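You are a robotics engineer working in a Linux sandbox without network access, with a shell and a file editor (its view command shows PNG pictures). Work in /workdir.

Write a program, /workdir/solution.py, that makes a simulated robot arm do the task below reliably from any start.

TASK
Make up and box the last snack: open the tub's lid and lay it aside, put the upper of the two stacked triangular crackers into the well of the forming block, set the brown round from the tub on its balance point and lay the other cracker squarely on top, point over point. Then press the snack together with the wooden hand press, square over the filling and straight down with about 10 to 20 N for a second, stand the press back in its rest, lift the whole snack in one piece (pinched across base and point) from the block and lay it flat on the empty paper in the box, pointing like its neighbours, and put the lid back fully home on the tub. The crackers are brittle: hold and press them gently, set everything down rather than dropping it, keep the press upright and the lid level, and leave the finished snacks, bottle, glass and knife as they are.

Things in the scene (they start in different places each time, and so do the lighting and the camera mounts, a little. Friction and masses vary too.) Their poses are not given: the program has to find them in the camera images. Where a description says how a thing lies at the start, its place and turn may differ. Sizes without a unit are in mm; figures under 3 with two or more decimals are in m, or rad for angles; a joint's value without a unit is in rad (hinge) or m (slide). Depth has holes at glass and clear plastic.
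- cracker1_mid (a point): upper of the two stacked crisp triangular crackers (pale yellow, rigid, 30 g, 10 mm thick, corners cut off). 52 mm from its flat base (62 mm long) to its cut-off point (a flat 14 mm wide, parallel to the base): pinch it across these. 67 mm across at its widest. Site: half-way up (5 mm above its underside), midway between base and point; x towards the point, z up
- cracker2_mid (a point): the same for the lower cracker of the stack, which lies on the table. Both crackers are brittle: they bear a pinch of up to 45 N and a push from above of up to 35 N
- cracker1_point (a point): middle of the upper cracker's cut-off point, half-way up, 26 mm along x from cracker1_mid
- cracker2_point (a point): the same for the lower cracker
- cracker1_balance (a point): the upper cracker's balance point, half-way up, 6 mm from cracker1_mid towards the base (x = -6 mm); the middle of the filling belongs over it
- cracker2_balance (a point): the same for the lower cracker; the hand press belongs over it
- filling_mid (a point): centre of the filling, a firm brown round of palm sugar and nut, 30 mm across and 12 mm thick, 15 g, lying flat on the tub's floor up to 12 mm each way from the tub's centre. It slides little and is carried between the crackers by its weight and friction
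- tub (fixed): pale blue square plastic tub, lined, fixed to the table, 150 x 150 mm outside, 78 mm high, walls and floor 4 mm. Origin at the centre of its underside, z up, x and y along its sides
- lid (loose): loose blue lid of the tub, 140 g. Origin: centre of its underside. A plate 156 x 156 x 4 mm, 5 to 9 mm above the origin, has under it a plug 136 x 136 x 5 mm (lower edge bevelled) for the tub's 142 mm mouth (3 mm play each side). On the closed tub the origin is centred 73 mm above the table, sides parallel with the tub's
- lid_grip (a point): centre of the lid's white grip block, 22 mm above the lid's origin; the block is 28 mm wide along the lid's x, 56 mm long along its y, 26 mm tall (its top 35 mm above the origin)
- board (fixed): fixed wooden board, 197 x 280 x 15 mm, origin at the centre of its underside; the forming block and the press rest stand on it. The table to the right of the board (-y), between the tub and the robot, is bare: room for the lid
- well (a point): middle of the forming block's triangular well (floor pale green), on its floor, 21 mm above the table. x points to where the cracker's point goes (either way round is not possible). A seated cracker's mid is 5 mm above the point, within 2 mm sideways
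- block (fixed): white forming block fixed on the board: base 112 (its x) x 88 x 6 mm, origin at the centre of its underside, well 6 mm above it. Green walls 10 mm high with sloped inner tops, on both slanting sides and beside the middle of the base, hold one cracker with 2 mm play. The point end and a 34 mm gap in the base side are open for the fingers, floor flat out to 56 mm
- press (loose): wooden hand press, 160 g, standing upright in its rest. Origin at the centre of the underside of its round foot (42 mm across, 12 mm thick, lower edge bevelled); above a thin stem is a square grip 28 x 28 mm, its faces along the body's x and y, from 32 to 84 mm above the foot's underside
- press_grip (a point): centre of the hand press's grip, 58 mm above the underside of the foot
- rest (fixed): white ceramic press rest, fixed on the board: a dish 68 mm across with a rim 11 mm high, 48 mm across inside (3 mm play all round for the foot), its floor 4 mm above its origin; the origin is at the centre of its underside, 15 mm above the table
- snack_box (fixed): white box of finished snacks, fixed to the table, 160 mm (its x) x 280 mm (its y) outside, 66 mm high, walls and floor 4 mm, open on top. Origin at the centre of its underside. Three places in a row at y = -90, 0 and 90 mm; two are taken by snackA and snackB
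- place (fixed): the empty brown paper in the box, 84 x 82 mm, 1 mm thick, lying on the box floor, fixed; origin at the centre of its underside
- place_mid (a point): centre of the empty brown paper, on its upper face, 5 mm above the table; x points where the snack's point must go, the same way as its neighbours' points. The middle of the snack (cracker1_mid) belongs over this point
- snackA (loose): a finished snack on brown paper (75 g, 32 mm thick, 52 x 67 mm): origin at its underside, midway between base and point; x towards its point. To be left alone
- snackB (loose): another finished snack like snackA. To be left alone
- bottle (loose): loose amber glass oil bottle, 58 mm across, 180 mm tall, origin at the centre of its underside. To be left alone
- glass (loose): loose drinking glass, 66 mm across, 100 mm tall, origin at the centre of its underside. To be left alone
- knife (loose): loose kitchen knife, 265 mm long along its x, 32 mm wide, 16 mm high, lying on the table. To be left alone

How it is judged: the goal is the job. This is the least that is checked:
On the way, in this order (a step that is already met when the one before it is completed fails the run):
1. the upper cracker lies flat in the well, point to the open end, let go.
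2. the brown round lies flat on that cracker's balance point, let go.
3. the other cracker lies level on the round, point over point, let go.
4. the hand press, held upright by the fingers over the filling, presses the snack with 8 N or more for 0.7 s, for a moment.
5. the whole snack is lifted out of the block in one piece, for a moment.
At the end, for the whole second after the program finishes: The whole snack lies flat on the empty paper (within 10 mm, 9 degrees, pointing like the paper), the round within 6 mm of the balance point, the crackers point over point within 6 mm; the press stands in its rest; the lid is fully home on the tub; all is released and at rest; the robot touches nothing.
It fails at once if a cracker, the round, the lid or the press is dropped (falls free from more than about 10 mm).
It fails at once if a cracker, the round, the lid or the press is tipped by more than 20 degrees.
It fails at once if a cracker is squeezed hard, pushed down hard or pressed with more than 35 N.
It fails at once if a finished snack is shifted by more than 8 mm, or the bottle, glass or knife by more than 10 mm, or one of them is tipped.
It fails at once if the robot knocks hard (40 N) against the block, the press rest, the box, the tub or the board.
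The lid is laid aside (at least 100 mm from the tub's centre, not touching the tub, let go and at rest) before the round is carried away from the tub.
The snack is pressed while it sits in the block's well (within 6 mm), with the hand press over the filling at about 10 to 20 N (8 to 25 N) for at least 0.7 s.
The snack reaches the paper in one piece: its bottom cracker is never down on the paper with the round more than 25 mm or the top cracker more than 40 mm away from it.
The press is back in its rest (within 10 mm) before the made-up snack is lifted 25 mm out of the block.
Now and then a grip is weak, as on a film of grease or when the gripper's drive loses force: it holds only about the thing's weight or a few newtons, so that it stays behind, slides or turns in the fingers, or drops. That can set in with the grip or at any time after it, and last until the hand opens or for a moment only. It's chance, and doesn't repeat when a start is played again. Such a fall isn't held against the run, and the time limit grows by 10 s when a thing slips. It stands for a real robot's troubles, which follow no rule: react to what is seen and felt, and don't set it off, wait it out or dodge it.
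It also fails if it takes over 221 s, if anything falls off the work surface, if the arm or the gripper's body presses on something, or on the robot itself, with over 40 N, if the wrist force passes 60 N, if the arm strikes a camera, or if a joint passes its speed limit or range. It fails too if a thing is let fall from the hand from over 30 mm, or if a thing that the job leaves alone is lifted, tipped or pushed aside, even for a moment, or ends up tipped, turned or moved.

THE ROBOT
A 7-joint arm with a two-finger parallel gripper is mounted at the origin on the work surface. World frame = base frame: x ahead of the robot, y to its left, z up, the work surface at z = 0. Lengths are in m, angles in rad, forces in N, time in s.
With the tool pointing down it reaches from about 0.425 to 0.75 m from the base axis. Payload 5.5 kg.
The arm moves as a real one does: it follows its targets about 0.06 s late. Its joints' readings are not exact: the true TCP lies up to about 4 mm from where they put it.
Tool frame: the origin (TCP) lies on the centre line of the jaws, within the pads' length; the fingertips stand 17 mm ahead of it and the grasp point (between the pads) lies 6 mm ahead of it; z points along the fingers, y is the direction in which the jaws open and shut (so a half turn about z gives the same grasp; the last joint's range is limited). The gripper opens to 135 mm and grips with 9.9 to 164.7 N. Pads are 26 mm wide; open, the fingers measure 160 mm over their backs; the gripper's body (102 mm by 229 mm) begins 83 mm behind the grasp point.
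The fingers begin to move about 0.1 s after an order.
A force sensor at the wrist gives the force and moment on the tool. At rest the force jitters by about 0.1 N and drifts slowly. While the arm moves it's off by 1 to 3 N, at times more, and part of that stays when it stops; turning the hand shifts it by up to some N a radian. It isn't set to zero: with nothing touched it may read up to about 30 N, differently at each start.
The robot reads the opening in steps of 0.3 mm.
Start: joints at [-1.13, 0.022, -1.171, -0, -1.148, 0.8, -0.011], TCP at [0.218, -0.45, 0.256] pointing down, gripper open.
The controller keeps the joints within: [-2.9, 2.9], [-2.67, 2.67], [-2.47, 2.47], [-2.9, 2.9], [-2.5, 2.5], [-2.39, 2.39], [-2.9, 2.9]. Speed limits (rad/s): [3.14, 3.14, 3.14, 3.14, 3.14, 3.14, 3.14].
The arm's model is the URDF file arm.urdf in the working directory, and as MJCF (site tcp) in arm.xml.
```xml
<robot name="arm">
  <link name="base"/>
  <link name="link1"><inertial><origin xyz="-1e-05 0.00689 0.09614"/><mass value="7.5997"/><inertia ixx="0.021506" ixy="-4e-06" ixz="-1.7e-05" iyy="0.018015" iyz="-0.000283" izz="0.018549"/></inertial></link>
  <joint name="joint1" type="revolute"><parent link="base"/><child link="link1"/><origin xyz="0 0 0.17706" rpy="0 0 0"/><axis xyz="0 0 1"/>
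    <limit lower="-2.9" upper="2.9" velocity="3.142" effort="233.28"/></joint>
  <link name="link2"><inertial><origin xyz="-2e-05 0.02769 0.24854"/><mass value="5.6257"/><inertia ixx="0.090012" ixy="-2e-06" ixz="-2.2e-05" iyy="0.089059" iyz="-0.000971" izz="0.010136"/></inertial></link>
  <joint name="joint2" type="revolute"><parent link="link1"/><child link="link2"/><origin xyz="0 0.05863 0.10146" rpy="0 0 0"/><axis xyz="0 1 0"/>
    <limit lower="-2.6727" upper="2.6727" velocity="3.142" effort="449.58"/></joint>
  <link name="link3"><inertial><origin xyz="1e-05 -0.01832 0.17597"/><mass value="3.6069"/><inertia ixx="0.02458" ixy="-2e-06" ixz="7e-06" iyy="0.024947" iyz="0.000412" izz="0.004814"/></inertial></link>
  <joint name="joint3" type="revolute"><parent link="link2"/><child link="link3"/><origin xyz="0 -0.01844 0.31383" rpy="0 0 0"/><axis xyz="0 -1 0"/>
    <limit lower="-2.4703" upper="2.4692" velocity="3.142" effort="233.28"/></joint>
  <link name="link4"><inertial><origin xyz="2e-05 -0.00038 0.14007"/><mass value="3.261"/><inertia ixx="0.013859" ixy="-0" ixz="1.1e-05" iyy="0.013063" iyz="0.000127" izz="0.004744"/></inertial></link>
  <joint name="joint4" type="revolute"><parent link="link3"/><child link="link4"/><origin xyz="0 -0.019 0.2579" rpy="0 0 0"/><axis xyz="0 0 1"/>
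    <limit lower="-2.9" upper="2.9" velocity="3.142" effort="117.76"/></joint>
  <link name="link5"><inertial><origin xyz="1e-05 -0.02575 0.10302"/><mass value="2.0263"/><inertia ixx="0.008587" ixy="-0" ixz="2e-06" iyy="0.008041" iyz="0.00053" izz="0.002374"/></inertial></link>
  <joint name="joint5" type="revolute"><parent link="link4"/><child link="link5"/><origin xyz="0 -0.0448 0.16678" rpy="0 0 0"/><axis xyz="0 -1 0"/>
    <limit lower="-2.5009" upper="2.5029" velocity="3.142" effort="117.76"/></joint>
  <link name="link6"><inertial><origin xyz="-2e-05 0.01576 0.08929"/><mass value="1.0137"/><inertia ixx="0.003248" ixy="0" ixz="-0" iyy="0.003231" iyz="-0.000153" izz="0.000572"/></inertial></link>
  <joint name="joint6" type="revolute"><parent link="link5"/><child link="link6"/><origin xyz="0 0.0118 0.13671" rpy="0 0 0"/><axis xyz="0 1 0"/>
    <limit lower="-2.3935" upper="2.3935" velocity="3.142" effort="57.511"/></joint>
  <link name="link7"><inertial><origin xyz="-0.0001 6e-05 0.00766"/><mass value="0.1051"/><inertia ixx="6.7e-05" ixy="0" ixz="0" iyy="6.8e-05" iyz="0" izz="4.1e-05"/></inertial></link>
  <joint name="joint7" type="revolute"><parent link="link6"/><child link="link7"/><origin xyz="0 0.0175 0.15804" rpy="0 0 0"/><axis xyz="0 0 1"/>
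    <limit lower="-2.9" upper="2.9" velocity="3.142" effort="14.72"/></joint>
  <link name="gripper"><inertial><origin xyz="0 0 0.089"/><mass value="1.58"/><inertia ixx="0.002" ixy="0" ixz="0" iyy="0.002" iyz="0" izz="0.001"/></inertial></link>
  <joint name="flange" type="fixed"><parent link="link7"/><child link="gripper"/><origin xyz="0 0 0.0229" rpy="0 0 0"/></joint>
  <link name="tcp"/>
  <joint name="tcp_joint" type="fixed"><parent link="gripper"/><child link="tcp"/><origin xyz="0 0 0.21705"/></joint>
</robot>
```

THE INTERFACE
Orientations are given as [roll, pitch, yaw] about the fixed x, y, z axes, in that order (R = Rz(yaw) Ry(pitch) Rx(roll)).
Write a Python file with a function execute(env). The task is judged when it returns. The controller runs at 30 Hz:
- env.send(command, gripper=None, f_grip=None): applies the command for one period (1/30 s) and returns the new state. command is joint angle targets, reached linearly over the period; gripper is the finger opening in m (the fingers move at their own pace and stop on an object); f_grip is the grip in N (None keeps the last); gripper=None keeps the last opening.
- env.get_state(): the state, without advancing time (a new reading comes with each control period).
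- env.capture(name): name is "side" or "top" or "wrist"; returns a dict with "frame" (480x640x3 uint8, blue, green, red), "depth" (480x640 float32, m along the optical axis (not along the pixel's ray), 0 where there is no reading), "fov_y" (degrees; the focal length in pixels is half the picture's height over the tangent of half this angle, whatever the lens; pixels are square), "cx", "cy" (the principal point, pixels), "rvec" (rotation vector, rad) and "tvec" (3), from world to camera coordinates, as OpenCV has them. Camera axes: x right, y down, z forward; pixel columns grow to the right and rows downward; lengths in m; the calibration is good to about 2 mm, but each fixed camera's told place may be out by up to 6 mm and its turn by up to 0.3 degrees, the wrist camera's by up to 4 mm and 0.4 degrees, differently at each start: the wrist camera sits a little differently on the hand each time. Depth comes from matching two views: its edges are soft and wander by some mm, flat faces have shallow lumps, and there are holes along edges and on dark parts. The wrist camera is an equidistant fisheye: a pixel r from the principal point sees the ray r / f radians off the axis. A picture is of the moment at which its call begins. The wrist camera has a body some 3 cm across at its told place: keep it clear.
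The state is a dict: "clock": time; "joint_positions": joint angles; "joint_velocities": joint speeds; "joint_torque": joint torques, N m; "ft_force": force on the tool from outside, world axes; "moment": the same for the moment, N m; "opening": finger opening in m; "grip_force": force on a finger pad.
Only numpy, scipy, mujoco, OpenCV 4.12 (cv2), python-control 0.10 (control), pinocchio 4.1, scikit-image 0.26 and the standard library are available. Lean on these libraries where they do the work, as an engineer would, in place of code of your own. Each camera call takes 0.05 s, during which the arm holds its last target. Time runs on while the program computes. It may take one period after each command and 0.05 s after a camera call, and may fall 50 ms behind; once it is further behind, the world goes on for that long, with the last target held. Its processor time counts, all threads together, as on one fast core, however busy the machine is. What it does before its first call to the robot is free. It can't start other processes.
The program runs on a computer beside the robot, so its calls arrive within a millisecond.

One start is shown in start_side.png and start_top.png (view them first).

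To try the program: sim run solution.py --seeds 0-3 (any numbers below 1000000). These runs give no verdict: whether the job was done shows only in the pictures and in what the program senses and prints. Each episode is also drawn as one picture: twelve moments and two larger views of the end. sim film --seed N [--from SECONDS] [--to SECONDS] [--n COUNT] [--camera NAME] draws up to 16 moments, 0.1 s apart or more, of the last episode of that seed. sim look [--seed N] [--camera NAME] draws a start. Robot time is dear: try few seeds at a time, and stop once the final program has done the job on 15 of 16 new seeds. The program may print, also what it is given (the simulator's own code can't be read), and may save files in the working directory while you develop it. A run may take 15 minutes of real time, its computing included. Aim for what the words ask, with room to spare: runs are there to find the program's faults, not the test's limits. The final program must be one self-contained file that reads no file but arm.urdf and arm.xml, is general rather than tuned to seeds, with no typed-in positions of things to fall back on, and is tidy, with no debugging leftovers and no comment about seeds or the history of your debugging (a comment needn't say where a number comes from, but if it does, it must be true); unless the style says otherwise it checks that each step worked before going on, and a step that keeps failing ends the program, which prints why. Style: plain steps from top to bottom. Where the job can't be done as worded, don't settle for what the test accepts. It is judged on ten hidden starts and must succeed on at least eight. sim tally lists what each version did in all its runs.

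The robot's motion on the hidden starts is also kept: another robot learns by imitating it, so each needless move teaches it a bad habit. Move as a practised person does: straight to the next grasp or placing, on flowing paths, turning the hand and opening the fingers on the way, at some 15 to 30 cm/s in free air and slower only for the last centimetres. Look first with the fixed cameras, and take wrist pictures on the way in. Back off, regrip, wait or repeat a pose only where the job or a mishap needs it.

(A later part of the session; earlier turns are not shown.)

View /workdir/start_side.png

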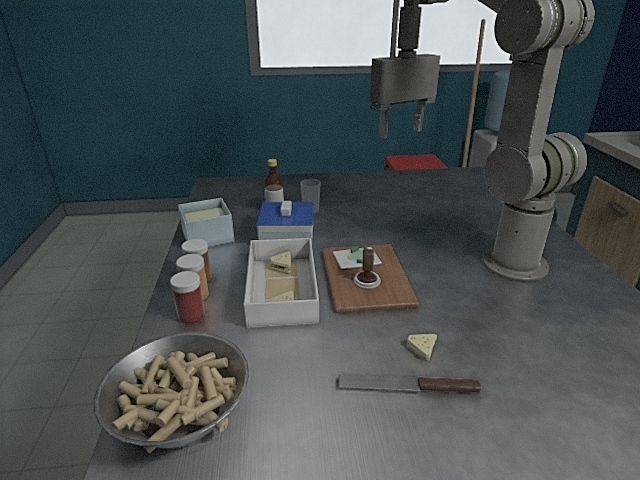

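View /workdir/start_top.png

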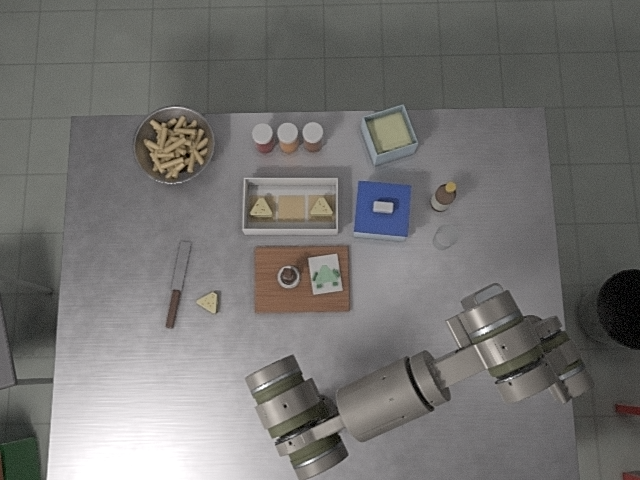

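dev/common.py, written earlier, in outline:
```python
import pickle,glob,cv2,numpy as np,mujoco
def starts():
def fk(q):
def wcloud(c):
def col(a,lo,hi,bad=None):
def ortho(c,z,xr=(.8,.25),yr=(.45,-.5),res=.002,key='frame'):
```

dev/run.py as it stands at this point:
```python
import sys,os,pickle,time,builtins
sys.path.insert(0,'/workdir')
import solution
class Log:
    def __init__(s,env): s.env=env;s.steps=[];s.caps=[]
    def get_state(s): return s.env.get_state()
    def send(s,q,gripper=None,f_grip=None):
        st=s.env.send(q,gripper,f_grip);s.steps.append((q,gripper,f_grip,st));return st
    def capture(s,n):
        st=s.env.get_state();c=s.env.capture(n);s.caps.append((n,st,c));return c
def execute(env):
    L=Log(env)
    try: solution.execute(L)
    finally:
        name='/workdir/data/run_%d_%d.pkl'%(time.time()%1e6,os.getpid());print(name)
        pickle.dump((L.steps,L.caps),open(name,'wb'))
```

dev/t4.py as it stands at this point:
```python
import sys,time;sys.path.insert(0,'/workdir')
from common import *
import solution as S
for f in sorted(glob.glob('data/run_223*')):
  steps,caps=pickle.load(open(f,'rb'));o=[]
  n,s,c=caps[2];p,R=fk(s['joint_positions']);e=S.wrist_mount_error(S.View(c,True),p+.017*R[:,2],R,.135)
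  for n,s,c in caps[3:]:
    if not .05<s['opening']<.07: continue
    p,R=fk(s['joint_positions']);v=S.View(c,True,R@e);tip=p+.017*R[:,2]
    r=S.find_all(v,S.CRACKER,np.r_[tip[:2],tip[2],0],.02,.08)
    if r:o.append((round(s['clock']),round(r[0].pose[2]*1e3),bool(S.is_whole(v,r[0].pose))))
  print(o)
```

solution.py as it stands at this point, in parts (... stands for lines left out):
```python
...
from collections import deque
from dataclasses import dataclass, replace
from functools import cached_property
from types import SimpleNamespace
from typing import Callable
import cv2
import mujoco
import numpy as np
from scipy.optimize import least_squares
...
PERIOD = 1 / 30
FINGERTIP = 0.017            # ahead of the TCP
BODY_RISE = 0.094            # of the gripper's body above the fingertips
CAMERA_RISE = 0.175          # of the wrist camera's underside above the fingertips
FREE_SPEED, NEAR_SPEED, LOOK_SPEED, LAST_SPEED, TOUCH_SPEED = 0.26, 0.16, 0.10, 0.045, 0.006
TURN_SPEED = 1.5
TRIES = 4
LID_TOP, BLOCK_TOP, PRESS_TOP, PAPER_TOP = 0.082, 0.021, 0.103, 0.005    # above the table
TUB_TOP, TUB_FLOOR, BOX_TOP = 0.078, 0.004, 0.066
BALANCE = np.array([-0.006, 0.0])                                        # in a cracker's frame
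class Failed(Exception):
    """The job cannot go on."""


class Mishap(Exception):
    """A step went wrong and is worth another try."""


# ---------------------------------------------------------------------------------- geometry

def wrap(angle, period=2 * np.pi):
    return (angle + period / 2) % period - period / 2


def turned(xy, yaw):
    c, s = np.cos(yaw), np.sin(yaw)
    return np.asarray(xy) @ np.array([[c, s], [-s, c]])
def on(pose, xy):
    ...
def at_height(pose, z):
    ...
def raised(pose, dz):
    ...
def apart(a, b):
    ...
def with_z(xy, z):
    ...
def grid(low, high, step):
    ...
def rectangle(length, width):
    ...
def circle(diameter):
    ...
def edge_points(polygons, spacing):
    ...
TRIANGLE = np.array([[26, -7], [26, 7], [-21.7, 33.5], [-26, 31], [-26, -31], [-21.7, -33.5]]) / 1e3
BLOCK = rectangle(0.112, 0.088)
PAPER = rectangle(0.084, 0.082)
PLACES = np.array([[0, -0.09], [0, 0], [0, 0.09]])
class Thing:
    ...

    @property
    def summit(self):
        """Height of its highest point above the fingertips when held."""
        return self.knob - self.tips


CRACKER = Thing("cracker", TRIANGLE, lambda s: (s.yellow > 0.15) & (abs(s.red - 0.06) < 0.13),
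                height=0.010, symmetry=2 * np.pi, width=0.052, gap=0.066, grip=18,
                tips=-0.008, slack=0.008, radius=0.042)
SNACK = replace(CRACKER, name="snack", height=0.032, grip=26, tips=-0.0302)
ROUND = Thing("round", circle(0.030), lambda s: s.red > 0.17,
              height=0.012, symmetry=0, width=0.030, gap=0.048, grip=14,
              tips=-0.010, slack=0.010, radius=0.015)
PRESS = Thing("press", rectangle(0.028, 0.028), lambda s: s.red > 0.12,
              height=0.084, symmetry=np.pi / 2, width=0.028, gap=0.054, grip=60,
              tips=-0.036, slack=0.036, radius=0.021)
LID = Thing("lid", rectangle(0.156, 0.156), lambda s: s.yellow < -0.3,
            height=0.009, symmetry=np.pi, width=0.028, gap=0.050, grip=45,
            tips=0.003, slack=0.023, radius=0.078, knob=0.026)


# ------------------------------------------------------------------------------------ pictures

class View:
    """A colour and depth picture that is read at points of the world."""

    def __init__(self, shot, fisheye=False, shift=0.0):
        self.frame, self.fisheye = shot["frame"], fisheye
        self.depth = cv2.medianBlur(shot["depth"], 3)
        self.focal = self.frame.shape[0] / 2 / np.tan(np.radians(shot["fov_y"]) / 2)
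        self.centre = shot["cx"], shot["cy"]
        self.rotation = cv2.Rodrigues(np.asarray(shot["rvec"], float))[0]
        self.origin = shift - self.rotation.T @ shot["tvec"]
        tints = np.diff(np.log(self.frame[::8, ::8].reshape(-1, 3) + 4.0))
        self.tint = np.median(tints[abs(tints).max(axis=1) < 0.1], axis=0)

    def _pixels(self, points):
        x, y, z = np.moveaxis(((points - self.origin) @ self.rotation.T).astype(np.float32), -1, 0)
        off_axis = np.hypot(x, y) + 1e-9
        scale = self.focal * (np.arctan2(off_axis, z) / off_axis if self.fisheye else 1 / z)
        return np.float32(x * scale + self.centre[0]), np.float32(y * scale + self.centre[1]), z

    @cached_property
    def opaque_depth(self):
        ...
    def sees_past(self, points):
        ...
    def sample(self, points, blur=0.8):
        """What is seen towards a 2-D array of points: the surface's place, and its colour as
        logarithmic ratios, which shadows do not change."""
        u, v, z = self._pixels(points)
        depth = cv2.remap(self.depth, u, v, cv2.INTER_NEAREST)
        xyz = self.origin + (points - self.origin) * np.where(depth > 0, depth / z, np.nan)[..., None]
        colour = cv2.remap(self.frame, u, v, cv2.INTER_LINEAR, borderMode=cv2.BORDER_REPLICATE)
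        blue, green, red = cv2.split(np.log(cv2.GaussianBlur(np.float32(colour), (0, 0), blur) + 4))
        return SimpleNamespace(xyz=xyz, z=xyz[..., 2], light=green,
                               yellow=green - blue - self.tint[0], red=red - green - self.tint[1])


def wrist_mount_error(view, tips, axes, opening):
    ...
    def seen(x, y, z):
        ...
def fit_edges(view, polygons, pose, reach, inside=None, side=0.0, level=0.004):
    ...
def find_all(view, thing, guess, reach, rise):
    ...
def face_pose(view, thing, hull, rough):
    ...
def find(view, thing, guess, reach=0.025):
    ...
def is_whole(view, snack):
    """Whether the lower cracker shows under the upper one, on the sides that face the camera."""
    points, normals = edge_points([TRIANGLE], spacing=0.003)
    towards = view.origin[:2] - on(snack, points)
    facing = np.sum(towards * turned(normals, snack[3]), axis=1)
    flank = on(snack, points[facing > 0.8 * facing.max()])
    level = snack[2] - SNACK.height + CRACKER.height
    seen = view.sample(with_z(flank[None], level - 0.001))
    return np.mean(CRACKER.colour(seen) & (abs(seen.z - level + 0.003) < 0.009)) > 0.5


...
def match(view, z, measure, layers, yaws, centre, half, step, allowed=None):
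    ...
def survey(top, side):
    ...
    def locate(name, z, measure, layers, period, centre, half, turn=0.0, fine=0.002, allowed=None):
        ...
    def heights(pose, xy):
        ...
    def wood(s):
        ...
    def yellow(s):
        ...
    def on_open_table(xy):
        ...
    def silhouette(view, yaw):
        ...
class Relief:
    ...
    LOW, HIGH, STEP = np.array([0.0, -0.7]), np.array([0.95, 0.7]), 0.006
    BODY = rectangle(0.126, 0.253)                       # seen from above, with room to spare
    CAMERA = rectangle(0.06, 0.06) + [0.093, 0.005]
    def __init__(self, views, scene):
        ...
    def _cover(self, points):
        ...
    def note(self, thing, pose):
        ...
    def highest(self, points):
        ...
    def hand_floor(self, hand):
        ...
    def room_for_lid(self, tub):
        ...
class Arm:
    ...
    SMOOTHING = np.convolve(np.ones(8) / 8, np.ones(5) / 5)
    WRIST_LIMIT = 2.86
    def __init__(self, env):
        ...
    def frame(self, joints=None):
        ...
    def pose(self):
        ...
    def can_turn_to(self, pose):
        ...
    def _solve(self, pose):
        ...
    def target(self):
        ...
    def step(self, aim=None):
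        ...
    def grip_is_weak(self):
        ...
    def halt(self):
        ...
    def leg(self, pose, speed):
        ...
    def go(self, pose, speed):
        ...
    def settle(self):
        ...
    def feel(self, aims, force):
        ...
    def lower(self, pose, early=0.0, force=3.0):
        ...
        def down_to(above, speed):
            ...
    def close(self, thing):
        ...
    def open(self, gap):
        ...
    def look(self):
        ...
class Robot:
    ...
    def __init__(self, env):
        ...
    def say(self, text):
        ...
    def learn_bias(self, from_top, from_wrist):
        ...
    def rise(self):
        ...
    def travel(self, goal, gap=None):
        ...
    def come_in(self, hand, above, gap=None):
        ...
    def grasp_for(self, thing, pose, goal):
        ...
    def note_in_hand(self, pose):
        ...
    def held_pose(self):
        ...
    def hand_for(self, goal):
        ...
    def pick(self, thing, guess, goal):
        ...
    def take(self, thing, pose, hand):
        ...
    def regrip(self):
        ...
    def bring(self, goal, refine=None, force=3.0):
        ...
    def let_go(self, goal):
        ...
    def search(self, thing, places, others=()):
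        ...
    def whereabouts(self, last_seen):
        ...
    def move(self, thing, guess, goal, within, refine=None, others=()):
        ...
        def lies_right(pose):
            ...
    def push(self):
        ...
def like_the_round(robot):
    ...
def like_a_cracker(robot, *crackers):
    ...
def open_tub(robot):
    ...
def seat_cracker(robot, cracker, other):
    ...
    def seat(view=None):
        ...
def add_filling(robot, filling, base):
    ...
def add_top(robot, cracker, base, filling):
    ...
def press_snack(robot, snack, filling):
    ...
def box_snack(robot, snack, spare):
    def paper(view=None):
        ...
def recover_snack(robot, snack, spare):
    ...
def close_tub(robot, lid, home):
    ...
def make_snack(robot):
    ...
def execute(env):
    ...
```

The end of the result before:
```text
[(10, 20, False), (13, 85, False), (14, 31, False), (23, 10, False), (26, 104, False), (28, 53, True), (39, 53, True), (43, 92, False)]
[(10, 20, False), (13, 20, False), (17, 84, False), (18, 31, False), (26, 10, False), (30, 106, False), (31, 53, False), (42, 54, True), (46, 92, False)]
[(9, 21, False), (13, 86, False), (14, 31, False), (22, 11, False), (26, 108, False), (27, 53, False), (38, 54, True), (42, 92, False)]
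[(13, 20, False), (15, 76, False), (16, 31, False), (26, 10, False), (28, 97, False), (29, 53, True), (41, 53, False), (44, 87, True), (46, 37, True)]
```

```bash
cd /workdir; cat > dev/t5.py <<'E'
import sys,time;sys.path.insert(0,'/workdir')
from common import *
import solution as S
np.set_printoptions(precision=2)
for f in sorted(glob.glob('data/run_223*'))[:2]:
  steps,caps=pickle.load(open(f,'rb'));o=[]
  n,s,c=caps[2];p,R=fk(s['joint_positions']);e=S.wrist_mount_error(S.View(c,True),p+.017*R[:,2],R,.135)
  n,s,c=caps[-1]
  p,R=fk(s['joint_positions']);view=S.View(c,True,R@e);tip=p+.017*R[:,2]
  snack=S.find(view,S.SNACK,np.r_[tip[:2],tip[2]+.03,0]).pose;print(snack-np.r_[tip,0])
  points, normals = S.edge_points([S.TRIANGLE], spacing=0.003)
  towards = view.origin[:2] - S.on(snack, points)
  facing = np.sum(towards * S.turned(normals, snack[3]), axis=1);k=facing > 0.8 * facing.max();print(points[k]*1e3)
  for ins in(0,.001,.002,.003,.004):
    seen = view.sample(S.with_z(S.on(snack,points[k]-ins*normals[k])[None], snack[2]-.023));print(ins,((seen.z-snack[2])*1e3).round(),np.median(seen.yellow),np.median(seen.red))
E
python dev/t5.py
```

```text
[ 0.    0.    0.03 -0.01]
[[ 23.49   8.39]
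 [ 20.98   9.79]
 [ 18.47  11.18]
 [ 15.96  12.58]
 [ 13.45  13.97]
 [ 10.94  15.37]
 [  8.43  16.76]
 [  5.92  18.16]
 [  3.41  19.55]
 [  0.89  20.95]
 [ -1.62  22.34]
 [ -4.13  23.74]
 [ -6.64  25.13]
 [ -9.15  26.53]
 [-11.66  27.92]
 [-14.17  29.32]
 [-16.68  30.71]
 [-19.19  32.11]]
0 [[-18. -46. -65. -61. -32. -56. -76. -80. -66. -66. -83. -83. -82. -82. -77. -86. -87. -87.]] 0.2686552250579366 0.0950254957690051
0.001 [[-20. -30. -42. -31. -30. -31. -32. -35. -44. -41. -44. -37.  nan  nan -57. -77. -74. -72.]] 0.15439586283717244 0.03758259225032834
0.002 [[-23. -27. -26. -27. -25. -27. -27. -29. -29. -27. -29. -30. -29. -29. -32. -37. -49. -34.]] 0.17204885127101033 0.031142429591636933
0.003 [[-23. -24. -24. -23. -23. -24. -24. -25. -26. -24. -25. -26. -26. -27. -28. -27. -29. -27.]] 0.1837163412765035 0.029171184779625214
0.004 [[-22. -22. -23. -22. -22. -23. -23. -23. -23. -23. -23. -23. -24. -25. -24. -25. -24. -25.]] 0.17617349268946736 0.028602079631309785
[ 0.    0.    0.03 -0.06]
[[ 23.49   8.39]
 [ 20.98   9.79]
 [ 18.47  11.18]
 [ 15.96  12.58]
 [ 13.45  13.97]
 [ 10.94  15.37]
 [  8.43  16.76]
 [  5.92  18.16]
 [  3.41  19.55]
 [  0.89  20.95]
 [ -1.62  22.34]
 [ -4.13  23.74]
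 [ -6.64  25.13]
 [ -9.15  26.53]
 [-11.66  27.92]
 [-14.17  29.32]
 [-16.68  30.71]
 [-19.19  32.11]]
0 [[-19. -64. -85. -85. -86. -86. -85. -85. -85. -82. -85. -86. -86. -86. -86. -86. -86. -87.]] 0.15486969742303636 0.08801889419555664
0.001 [[-18. -62. -49.  nan -79. -83. -76.  nan  nan  nan -41.  nan -78. -77. -81. -80. -84. -75.]] 0.14900746140008714 0.06544876098632812
0.002 [[-19. -30. -31. -28. -29. -42. -34. -30. -30. -31. -32. -30. -31. -44. -31. -28. -52.  nan]] 0.1414188364458635 0.045664072036743164
0.003 [[-23. -26. -24. -24. -26. -28. -26. -25. -25. -25. -25. -26. -26. -26. -26. -28. -28. -28.]] 0.14778580460077073 0.038657188415527344
0.004 [[-23. -22. -23. -23. -23. -23. -23. -23. -23. -23. -22. -23. -24. -23. -24. -24. -26. -24.]] 0.13400640282159593 0.03472423553466797
```

```bash
cd /workdir; python - <<'E'
s=open('solution.py').read()
i=s.index('    flank = on(snack');j=s.index('\n\n# ----------',i)
s=s[:i]+'''    front = facing > 0.8 * facing.max()
    ledge = on(snack, points[front] - np.linspace(0.003, 0.006, 4)[:, None, None] * normals[front])
    level = snack[2] - SNACK.height + CRACKER.height
    seen = view.sample(with_z(ledge, level))
    return np.mean((seen.yellow > 0.1) & (abs(seen.z - level) < 0.004)) > 0.4
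'''+s[j:]
open('solution.py','w').write(s)
E
cat > dev/t4.py <<'E'
import sys,time;sys.path.insert(0,'/workdir')
from common import *
import solution as S,inspect
exec(inspect.getsource(S.is_whole).replace('> 0.4',''),S.__dict__)
for f in sorted(glob.glob('data/run_223*')):
  steps,caps=pickle.load(open(f,'rb'));o=[]
  n,s,c=caps[2];p,R=fk(s['joint_positions']);e=S.wrist_mount_error(S.View(c,True),p+.017*R[:,2],R,.135);print(S.View(c,True).tint,S.View(caps[0][2]).tint)
  for n,s,c in caps[3:]:
    if not .05<s['opening']<.07: continue
    p,R=fk(s['joint_positions']);v=S.View(c,True,R@e);tip=p+.017*R[:,2]
    r=S.find_all(v,S.CRACKER,np.r_[tip[:2],tip[2],0],.02,.08)
    if r:
      m=v.sample(S.with_z(S.on(r[0].pose,S.grid((-.02,-.015),(.01,.015),.002)),r[0].pose[2]))
      print(round(s['clock']),round(r[0].pose[2]*1e3),round(S.is_whole(v,r[0].pose),2),v.tint,np.array([np.median(m.yellow),np.median(m.red)])+v.tint,round(np.exp(np.median(m.light))))
E
python dev/t4.py
```

```text
[0.008 0.   ] [0.0113 0.0284]
10 20 0.0 [0.0084 0.005 ] [0.1965 0.0385] 150
13 85 0.07 [0.0145 0.0068] [0.1881 0.0367] 162
14 31 0.0 [0.0175 0.0066] [0.1856 0.035 ] 172
23 10 0.0 [0.0082 0.005 ] [0.1955 0.0404] 150
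26 104 0.04 [0.0142 0.007 ] [0.1893 0.0386] 156
28 53 0.28 [0.0172 0.0067] [0.1858 0.0377] 166
39 53 0.24 [0.0142 0.0068] [0.1836 0.0378] 164
43 92 0.99 [0.0105 0.0062] [0.1959 0.039 ] 151
[ 0.     -0.0105] [0. 0.]
10 20 0.0 [ 0.     -0.0091] [0.197  0.0384] 145
13 20 0.0 [ 0.     -0.0092] [0.1973 0.0388] 142
17 84 0.04 [ 0.0284 -0.0073] [0.1925 0.037 ] 161
18 31 0.0 [ 0.0335 -0.0069] [0.1919 0.0367] 163
26 10 0.0 [ 0.     -0.0091] [0.1971 0.0405] 144
30 106 0.06 [ 0.0226 -0.0075] [0.1936 0.0384] 157
31 53 0.15 [ 0.0342 -0.0066] [0.1913 0.0387] 164
42 54 0.06 [ 0.0232 -0.0072] [0.1888 0.038 ] 166
46 92 0.97 [0.0377 0.    ] [0.1973 0.0393] 150
[-0.0061 -0.0157] [0.0086 0.01  ]
9 21 0.0 [ 0.     -0.0148] [0.1941 0.0371] 159
13 86 0.07 [0.0144 0.    ] [0.1843 0.0349] 176
14 31 0.0 [0.022  0.0075] [0.1822 0.034 ] 184
22 11 0.0 [ 0.    -0.015] [0.1936 0.0383] 159
26 108 0.06 [0.0133 0.    ] [0.185  0.0369] 172
27 53 0.18 [0.0199 0.005 ] [0.1824 0.0363] 182
38 54 0.08 [0.0118 0.    ] [0.1827 0.0365] 178
42 92 1.0 [ 0.     -0.0113] [0.1927 0.0379] 167
[ 0.0131 -0.0225] [ 0.0264 -0.0162]
13 20 0.0 [ 0.0153 -0.0216] [0.1853 0.0399] 149
15 76 0.03 [ 0.02   -0.0192] [0.1968 0.0372] 85
16 31 0.0 [ 0.023  -0.0186] [0.1988 0.0365] 86
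26 10 0.0 [ 0.0149 -0.0217] [0.1879 0.0416] 149
28 97 0.04 [ 0.0169 -0.02  ] [0.1969 0.0391] 85
29 53 0.19 [ 0.0185 -0.0192] [0.1984 0.0379] 88
41 53 0.0 [ 0.019  -0.0188] [0.1888 0.0422] 154
44 87 0.4 [ 0.0187 -0.0204] [0.2106 0.0399] 64
46 37 0.46 [ 0.0194 -0.0211] [0.2127 0.0407] 66
```

```bash
cd /workdir; cat > dev/v12.py <<'E'
import sys;sys.path.insert(0,'/workdir')
from common import *
import solution as S
o=[]
for f,ts in (('223281_12117',(26,28,39,43)),('223310_12115',(28,29,41,44,46)),('223291_12121',(31,42,46))):
  steps,caps=pickle.load(open('data/run_%s.pkl'%f,'rb'))
  n,s,c=caps[2];p,R=fk(s['joint_positions']);e=S.wrist_mount_error(S.View(c,True),p+.017*R[:,2],R,.135)
  for n,s,c in caps[3:]:
    if round(s['clock']) not in ts or s['opening']<.05 or .053<s['opening']<.06: continue
    p,R=fk(s['joint_positions']);v=S.View(c,True,R@e);tip=p+.017*R[:,2]
    r=S.find_all(v,S.CRACKER,np.r_[tip[:2],tip[2],0],.02,.08)
    if not r: continue
    P=r[0].pose;w=S.on(P,S.grid((-.05,-.05),(.05,.05),.0004)[::-1]);m=v.sample(S.with_z(w,P[2]-.022))
    im=cv2.cvtColor(np.exp(m.light).clip(0,255).astype('u1'),cv2.COLOR_GRAY2BGR);h=col(np.nan_to_num(m.z-P[2]),-.05,.005)
    for i in(im,h):cv2.polylines(i,[np.int32(S.TRIANGLE*[2500,-2500]+125)],True,(255,255,255))
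    o.append(np.vstack([im,h]))
o+=[o[0]*0]*(12-len(o))
cv2.imwrite('pics/a.png',np.vstack([np.hstack(o[:6]),np.hstack(o[6:12])]))
E
python dev/v12.py
```

View /workdir/pics/a.png

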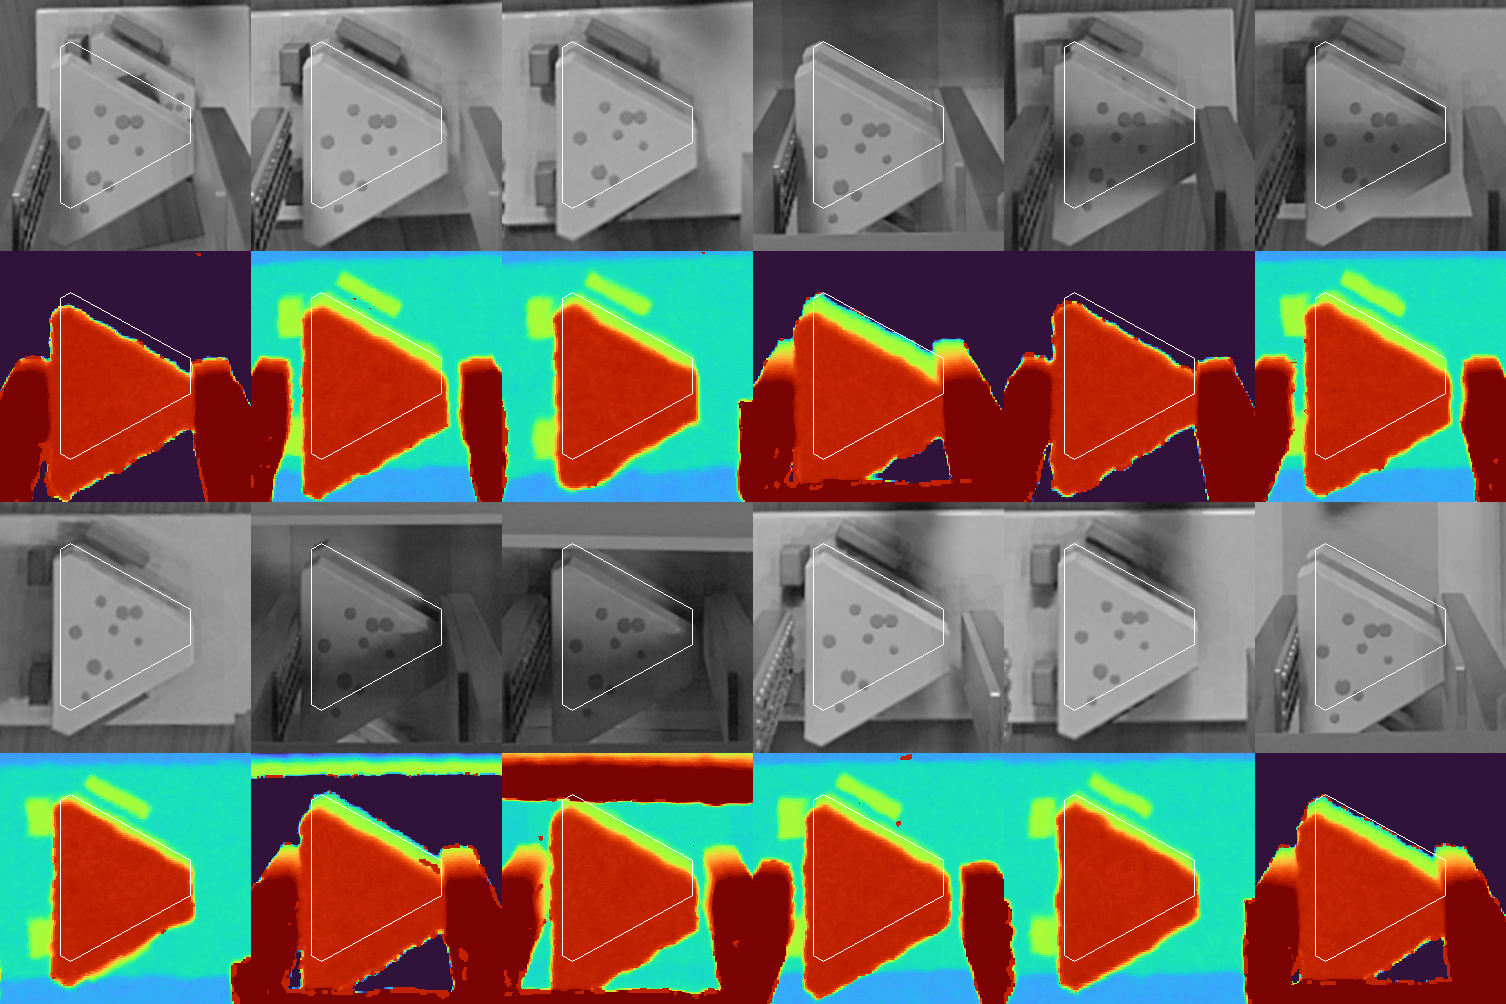

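```bash
cd /workdir; python - <<'E'
s=open('solution.py').read()
i=s.index('    ledge = on(snack');j=s.index('\n\n# ----------',i)
s=s[:i]+'''    step, level = 0.0005, snack[2] - SNACK.height + CRACKER.height
    lines = points[front] - np.arange(-0.002, 0.009, step)[:, None, None] * normals[front]
    seen = view.sample(with_z(on(snack, lines), level))
    ledge = step * np.sum(CRACKER.colour(seen) & (abs(seen.z - level + 0.002) < 0.007), axis=0)
    return np.mean(ledge) > 0.0015
'''+s[j:]
i=s.index('        tints = ');j=s.index('\n    def _pixels')
s=s[:i]+s[j:]
s=s.replace('''        return SimpleNamespace(xyz=xyz, z=xyz[..., 2], light=green,
                               yellow=green - blue - self.tint[0], red=red - green - self.tint[1])''','''        return SimpleNamespace(xyz=xyz, z=xyz[..., 2], light=green, yellow=green - blue, red=red - green)''')
s=s.replace("(s.yellow > 0.15) & (abs(s.red - 0.06) < 0.13)","(s.yellow > 0.115) & (abs(s.red - 0.05) < 0.13)")
open('solution.py','w').write(s)
E
sed -i "s/replace('> 0.4','')/replace('> 0.0015','*1e3')/; s/;print(S.View(c,True).tint.*//; s/,v.tint,np.array.*/,end=' | ')/" dev/t4.py; python dev/t4.py; echo; python dev/t1.py;  sim run dev/run.py --seeds 4-7 | cut -c1-170
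```

```text
10 20 0.0 | 13 85 0.39 | 14 31 0.0 | 23 10 0.0 | 26 104 0.33 | 28 53 5.92 | 39 53 5.92 | 43 92 6.81 | 10 20 0.14 | 13 20 0.06 | 17 84 0.39 | 18 31 0.0 | 26 10 0.0 | 30 106 0.28 | 31 53 5.53 | 42 54 4.86 | 46 92 5.86 | 9 21 0.28 | 13 86 0.5 | 14 31 0.0 | 22 11 0.0 | 26 108 0.44 | 27 53 5.64 | 38 54 5.22 | 42 92 6.58 | 13 20 0.0 | 15 76 0.42 | 16 31 0.0 | 26 10 0.0 | 28 97 0.33 | 29 53 5.69 | 41 53 4.19 | 44 87 5.58 | 46 37 6.06 | 
[-0.9 -0.7  2.9] 46.0 [ 0.384  -0.25    0.009  -0.0731] 0.458 [0.63 0.12 0.07]
[ 2.2 -0.9  0.8] 15.0 [ 0.33   -0.364   0.009   0.1135] 0.491 [0.63 0.09 0.07]
[ 1.8 -1.3  1.9] -29.0 [ 0.33   -0.244   0.009  -0.2475] 0.41 [0.62 0.09 0.06]
[1.5 2.8 1.4] -25.0 [ 0.36   -0.412   0.009   0.1908] 0.547 [0.62 0.09 0.07]
[-1.  -0.5 -2.5] 11.0 [ 0.414 -0.25   0.009 -0.156] 0.484 [0.62 0.1  0.07]
[-3.1 -1.4 -1.2] 11.0 [ 0.378 -0.25   0.009 -0.178] 0.453 [0.63 0.1  0.07]
[-0.4 -2.1  1.6] 15.0 [ 0.438  -0.244   0.009   0.1936] 0.501 [0.64 0.09 0.07]
[0.6 1.3 1.6] -9.0 [ 0.414  -0.274   0.009  -0.0902] 0.496 [0.6  0.1  0.07]
[-0.7 -1.6  4. ] 25.0 [ 0.384  -0.322   0.009  -0.0127] 0.501 [0.65 0.09 0.07]
[-0.3  0.4  1.9] 11.0 [ 0.306  -0.274   0.009  -0.1772] 0.411 [0.64 0.09 0.08]
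[ 2.1  2.3 -0.8] 29.0 [ 0.342  -0.31    0.009   0.1789] 0.462 [0.62 0.09 0.07]
[ 2.5 -1.6 -0.4] 11.0 [ 0.288  -0.31    0.009   0.0092] 0.423 [0.65 0.09 0.07]
[-0.5 -2.5  2.3] -15.0 [ 0.354  -0.298   0.009   0.0245] 0.463 [0.67 0.09 0.07]
[-2.1  0.4  3.5] -15.0 [ 0.336  -0.298   0.009   0.1531] 0.449 [0.65 0.1  0.07]
[ 1.1 -1.2  1.7] 1.0 [ 0.396  -0.274   0.009  -0.0323] 0.482 [0.64 0.1  0.07]
[-0.6  3.6  3.3] 16.0 [ 0.39   -0.298   0.009   0.1896] 0.491 [0.64 0.09 0.07]
seed 4: ran (24.05 s, 0.32 s of it while the program computed)
  peaks (forces smoothed over 0.04 s; joint_speed as a share of its limit): {'wrist_N': 13.78, 'joint_speed': 0.27}
  printed:
      4.0 s  DBG pick lid seen-guess [ 0.0074 -0.0005 -0.0007  0.0132] tilt 0.007 err [ 0.0001  0.      0.0001 -0.0001] w 0.0278
      6.8 s  DBG bring lid inhand [-0.0003  0.0008  0.0004  0.0024] tilt 0.017 goal change [0. 0. 0. 0.] err [ 0.0001 -0.     -0.0004  0.0011]
      7.0 s  DBG placed lid [ 0.0006 -0.0002 -0.0004  0.0004] tilt 0.007
      7.0 s  the lid is laid aside
     11.5 s  DBG pick cracker seen-guess [-0.0002  0.0035 -0.0008 -0.0213] tilt 0.008 err [0.     0.0001 0.     0.    ] w 0.0517
    DBG block share 0.55
     14.3 s  DBG bring cracker inhand [0.0003 0.0007 0.0004 0.0104] tilt 0.009 goal change [ 0.0002  0.0012 -0.0007  0.0059] err [0.0003 0.0001 0.0003 0.0002]
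     14.6 s  DBG placed cracker [ 0.      0.0002  0.0003 -0.0429] tilt 0.004
     14.6 s  the first cracker is in the well
     16.9 s  the round: it is not where it was expected
     18.8 s  DBG found [ 0.4968 -0.1092  0.0128 -0.1428] 0.01 from 0.16
     18.8 s  the round has to be taken again
     20.0 s  the round: it is not where it was expected
    Stopped: the round got away and does not lie flat anywhere in sight.
    /workdir/data/run_223559_19069.pkl
seed 5: ran (56.83 s, 0.39 s of it while the program computed)
  peaks (forces smoothed over 0.04 s; joint_speed as a share of its limit): {'wrist_N': 22.2, 'joint_speed': 0.48}
  printed:
      3.8 s  DBG pick lid seen-guess [0.0035 0.0001 0.0004 0.0019] tilt 0.006 err [ 0.0001  0.     -0.0002  0.    ] w 0.0278
      6.5 s  DBG bring lid inhand [0.0001 0.0004 0.0001 0.0001] tilt 0.014 goal change [0. 0. 0. 0.] err [ 0.0002 -0.0001  0.0004 -0.0002]
      6.7 s  DBG placed lid [ 0.0001 -0.0001  0.0004 -0.0007] tilt 0.006
      6.7 s  the lid is laid aside
     11.1 s  DBG pick cracker seen-guess [ 0.0008  0.001   0.0002 -0.0289] tilt 0.009 err [0.     0.0001 0.0001 0.    ] w 0.0517
    DBG block share 0.53
     13.9 s  DBG bring cracker inhand [ 0.0001  0.0004  0.0002 -0.0062] tilt 0.003 goal change [-0.0003 -0.0017  0.0002  0.0061] err [ 0.0005  0.0001  0.0001 -0.0001]
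     14.1 s  DBG placed cracker [ 0.0004 -0.0001  0.0001  0.0022] tilt 0.007
     14.1 s  the first cracker is in the well
     17.7 s  DBG pick round seen-guess [0.0064 0.0086 0.0003 0.    ] tilt 0.012 err [0.0001 0.     0.     0.0001] w 0.0294
     21.3 s  DBG bring round inhand [0.0003 0.0007 0.0002 0.    ] tilt 0.019 goal change [0. 0. 0. 0.] err [0.0007 0.0006 0.     0.    ]
     21.6 s  DBG placed round [0.0004 0.0004 0.0001 0.    ] tilt 0.001
     21.6 s  the round is on its balance point
     24.4 s  DBG pick cracker seen-guess [0.0004 0.0005 0.     0.0722] tilt 0.006 err [0.     0.0001 0.0001 0.    ] w 0.0517
     27.3 s  DBG bring cracker inhand [ 0.      0.0001  0.0001 -0.0045] tilt 0.005 goal change [0. 0. 0. 0.] err [ 0.0004  0.0001 -0.0001 -0.    ]
     27.5 s  DBG placed cracker [ 0.0003 -0.     -0.      0.0033] tilt 0.006
     27.5 s  the second cracker is on top
     30.5 s  DBG pick press seen-guess [ 0.0006 -0.0008  0.0003 -0.1838] tilt 0.025 err [0.     0.     0.0001 0.    ] w 0.0278
     33.6 s  DBG bring press inhand [-0.0003  0.0006 -0.      0.0174] tilt 0.041 goal change [0. 0. 0. 0.] err [ 0.0001  0.0003 -0.0002 -0.0006]
     35.0 s  pressed with 17 N
     38.0 s  DBG bring press inhand [ 0.0002  0.0003  0.     -0.0711] tilt 0.04 goal change [0. 0. 0. 0.] err [-0.     -0.0004 -0.     -0.    ]
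     38.3 s  DBG placed press [-0.0001 -0.0004  0.     -0.0271] tilt 0.036
     38.3 s  the press is back in its rest
     41.3 s  DBG pick snack seen-guess [ 0.0005 -0.0004 -0.0001  0.0025] tilt 0.006 err [ 0.0001 -0.0004  0.      0.    ] w 0.0517
     41.4 s  the grip on the snack is weak
     41.9 s  DBG placed snack [-7.5000e-03  1.3000e-03  1.0000e-04 -2.1083e+00] tilt 0.007
    DBG paper share 0.26
     47.1 s  DBG bring snack inhand [-0.0078  0.0006 -0.0002 -0.0113] tilt 0.024 goal change [-0.0007  0.      0.0006  0.0357] err [-0.0001 -0.0002 -0.0002 -0.0004]
     47.3 s  DBG placed snack [-0.0006  0.0003 -0.0002 -0.    ] tilt 0.005
     47.3 s  the snack is in the box
     51.6 s  DBG pick lid seen-guess [ 0.     -0.0022 -0.     -0.002 ] tilt 0.007 err [ 0.0003 -0.0004  0.0001 -0.    ] w 0.0278
     54.3 s  DBG bring lid inhand [-0.0003  0.0011 -0.     -0.0005] tilt 0.009 goal change [0. 0. 0. 0.] err [ 0.     -0.0001  0.      0.0003]
     54.5 s  DBG placed lid [ 0.0012 -0.0003  0.0001 -0.0002] tilt 0.007
     54.5 s  the lid is home
    /workdir/data/run_223620_19074.pkl
seed 6: ran (54.61 s, 0.36 s of it while the program computed)
  peaks (forces smoothed over 0.04 s; joint_speed as a share of its limit): {'wrist_N': 15.78, 'joint_speed': 0.27}
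  printed:
      3.6 s  DBG pick lid seen-guess [-0.0015  0.0024  0.0008  0.015 ] tilt 0.008 err [-0.      0.0001 -0.     -0.0001] w 0.0278
      6.2 s  DBG bring lid inhand [ 0.0009  0.0007 -0.0001 -0.0001] tilt 0.01 goal change [0. 0. 0. 0.] err [ 0.0006 -0.0005  0.0006 -0.0001]
      6.5 s  DBG placed lid [-0.     -0.0005  0.0006  0.0061] tilt 0.008
      6.5 s  the lid is laid aside
     11.0 s  DBG pick cracker seen-guess [ 0.0056  0.0019  0.0007 -0.0231] tilt 0.012 err [-0.0004  0.0007  0.      0.0015] w 0.0517
    DBG block share 0.55
     14.4 s  DBG bring cracker inhand [ 0.0017  0.0024 -0.0002  0.049 ] tilt 0.007 goal change [ 0.0048 -0.0016  0.0006 -0.0101] err [ 0.0004 -0.     -0.0002  0.0001]
     14.6 s  DBG placed cracker [-0.001  -0.0015 -0.0001 -0.0426] tilt 0.006
     14.6 s  the first cracker is in the well
     17.9 s  DBG pick round seen-guess [0.007  0.0026 0.0008 0.    ] tilt 0.014 err [0.0001 0.     0.     0.0001] w 0.0294
     21.3 s  DBG bring round inhand [ 0.0003  0.0008 -0.0001  0.    ] tilt 0.013 goal change [0. 0. 0. 0.] err [0.0009 0.0006 0.     0.0011]
     21.5 s  DBG placed round [0.0007 0.0002 0.0001 0.    ] tilt 0.014
     21.5 s  the round is on its balance point
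     25.0 s  DBG pick cracker seen-guess [ 0.001   0.0017 -0.      0.0078] tilt 0.013 err [ 0.      0.0001  0.     -0.0001] w 0.0517
     28.4 s  DBG bring cracker inhand [ 0.0007  0.0009 -0.0001  0.0078] tilt 0.004 goal change [0. 0. 0. 0.] err [ 0.      0.     -0.0002  0.0002]
     28.6 s  DBG placed cracker [-0.0002 -0.0001 -0.0001 -0.0041] tilt 0.004
     28.6 s  the second cracker is on top
     31.5 s  DBG pick press seen-guess [0.0029 0.0019 0.0006 0.2456] tilt 0.046 err [ 0.      0.0001  0.0001 -0.    ] w 0.0278
     34.4 s  DBG bring press inhand [-0.0001  0.0007 -0.0002 -0.0242] tilt 0.036 goal change [0. 0. 0. 0.] err [ 0.0002 -0.     -0.0002  0.    ]
     35.8 s  pressed with 16 N
     38.7 s  DBG bring press inhand [-0.0003 -0.      0.      0.0353] tilt 0.051 goal change [0. 0. 0. 0.] err [ 0.0002 -0.0005 -0.0002 -0.0001]
     39.0 s  DBG placed press [ 0.0008 -0.0003 -0.0002 -0.0017] tilt 0.027
     39.0 s  the press is back in its rest
     41.8 s  DBG pick snack seen-guess [-0.     -0.0005  0.0003 -0.0069] tilt 0.009 err [ 0.0001  0.0002 -0.     -0.0001] w 0.0517
    DBG paper share 0.59
     44.9 s  DBG bring snack inhand [-0.0002  0.0007 -0.0005 -0.0092] tilt 0.014 goal change [-0.0017  0.0028  0.0006 -0.0006] err [ 0.0001  0.0003 -0.0002 -0.0002]
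     45.1 s  DBG placed snack [ 0.0006  0.0002 -0.0002  0.0048] tilt 0.004
     45.1 s  the snack is in the box
     49.4 s  DBG pick lid seen-guess [ 0.0004 -0.0005  0.0003 -0.0052] tilt 0.008 err [ 0.0002  0.0001  0.     -0.0001] w 0.0278
     52.1 s  DBG bring lid inhand [-0.0002  0.0005 -0.0004  0.0017] tilt 0.014 goal change [0. 0. 0. 0.] err [ 0.0002  0.0001 -0.0002  0.    ]
     52.3 s  DBG placed lid [ 0.0014  0.0002 -0.0002  0.0002] tilt 0.008
     52.3 s  the lid is home
    /workdir/data/run_223598_19073.pkl
seed 7: ran (58.87 s, 0.27 s of it while the program computed)
  peaks (forces smoothed over 0.04 s; joint_speed as a share of its limit): {'wrist_N': 30.36, 'joint_speed': 0.31}
  printed:
      3.5 s  DBG pick lid seen-guess [-0.0012  0.     -0.0004  0.0042] tilt 0.010 err [-0.0001  0.0002  0.0001  0.0001] w 0.0278
      6.2 s  DBG bring lid inhand [-0.0002  0.0007 -0.0037  0.0108] tilt 0.014 goal change [0. 0. 0. 0.] err [ 0.0002 -0.0002  0.      0.0002]
      6.5 s  DBG placed lid [ 0.0008 -0.0003 -0.0002  0.0009] tilt 0.010
      6.5 s  the lid is laid aside
     11.0 s  DBG pick cracker seen-guess [ 0.0046  0.0033 -0.0004  0.0292] tilt 0.011 err [ 0.      0.0001  0.     -0.0001] w 0.0517
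    DBG block share 0.56
     14.5 s  DBG bring cracker inhand [0.0033 0.0026 0.0002 0.03  ] tilt 0.011 goal change [ 0.0037 -0.0019 -0.0004  0.0054] err [ 0.0009 -0.0001  0.0001  0.0002]
     14.7 s  DBG placed cracker [-0.0023 -0.0016  0.0002 -0.0231] tilt 0.009
     14.7 s  the first cracker is in the well
     17.8 s  DBG pick round seen-guess [-0.0104  0.004  -0.0004  0.    ] tilt 0.016 err [ 0.0008 -0.0004  0.002  -0.    ] w 0.0294
     21.1 s  DBG bring round inhand [0.     0.0007 0.0012 0.    ] tilt 0.018 goal change [0. 0. 0. 0.] err [ 0.0007 -0.     -0.0021  0.0003]
     21.3 s  DBG placed round [0.0071 0.     0.0007 0.    ] tilt 0.018
     21.3 s  the round has to be taken again
     23.4 s  DBG pick round seen-guess [-0.0007 -0.0004 -0.0007  0.    ] tilt 0.013 err [0.0003 0.0004 0.0001 0.0009] w 0.0294
     25.4 s  DBG bring round inhand [0.0003 0.0008 0.0001 0.    ] tilt 0.012 goal change [0. 0. 0. 0.] err [ 0.001  -0.0001 -0.      0.0003]
     25.7 s  DBG placed round [ 0.0009 -0.      0.0001  0.    ] tilt 0.008
     25.7 s  the round is on its balance point
     29.3 s  DBG pick cracker seen-guess [-0.0014 -0.0009 -0.0001 -0.0843] tilt 0.009 err [-0.0004 -0.0002  0.      0.    ] w 0.0517
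     32.9 s  DBG bring cracker inhand [0.0002 0.0006 0.0003 0.0037] tilt 0.002 goal change [0. 0. 0. 0.] err [ 0.0005 -0.0004 -0.0002  0.0003]
     33.0 s  DBG placed cracker [ 0.0003 -0.0005 -0.0001 -0.0018] tilt 0.007
     33.0 s  the second cracker is on top
     35.9 s  DBG pick press seen-guess [-1.000e-04  1.900e-03 -5.000e-04 -1.415e-01] tilt 0.043 err [ 0.0001 -0.0003  0.0001  0.    ] w 0.0278
     38.7 s  DBG bring press inhand [-0.0004  0.0004  0.0003  0.043 ] tilt 0.046 goal change [0. 0. 0. 0.] err [ 0.0002 -0.0001 -0.0001 -0.    ]
     40.1 s  pressed with 16 N
     42.7 s  DBG bring press inhand [-0.      0.0003  0.     -0.0336] tilt 0.05 goal change [0. 0. 0. 0.] err [-0.      0.0004  0.0003 -0.0001]
     43.0 s  DBG placed press [0.0001 0.0002 0.0002 0.0598] tilt 0.046
     43.0 s  the press is back in its rest
     45.7 s  DBG pick snack seen-guess [ 0.0008 -0.     -0.0001 -0.0156] tilt 0.008 err [ 0.0002  0.0004  0.0001 -0.    ] w 0.0517
    DBG paper share 0.27
     48.9 s  DBG bring snack inhand [-0.0003  0.0035  0.     -0.0229] tilt 0.018 goal change [ 0.0014  0.     -0.0003  0.0016] err [-0.      0.0009  0.0002  0.0018]
     49.1 s  DBG placed snack [ 0.0001  0.0016  0.0002 -0.0016] tilt 0.009
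     49.1 s  the snack is in the box
     53.5 s  DBG pick lid seen-guess [ 0.0001 -0.0007 -0.0001 -0.0043] tilt 0.010 err [-0.0002 -0.0003  0.0001  0.    ] w 0.0278
     56.4 s  DBG bring lid inhand [0.0007 0.0007 0.     0.0096] tilt 0.022 goal change [0. 0. 0. 0.] err [-0.0004 -0.0002  0.0002 -0.    ]
     56.6 s  DBG placed lid [-0.0008 -0.0001  0.0002 -0.0013] tilt 0.010
     56.6 s  the lid is home
    /workdir/data/run_223634_19075.pkl
seed 4 drawn, picture: /workdir/pics/film_31_4.png
seed 5 drawn, picture: /workdir/pics/film_31_5.png
seed 6 drawn, picture: /workdir/pics/film_31_6.png
seed 7 drawn, picture: /workdir/pics/film_31_7.png
4 run
```

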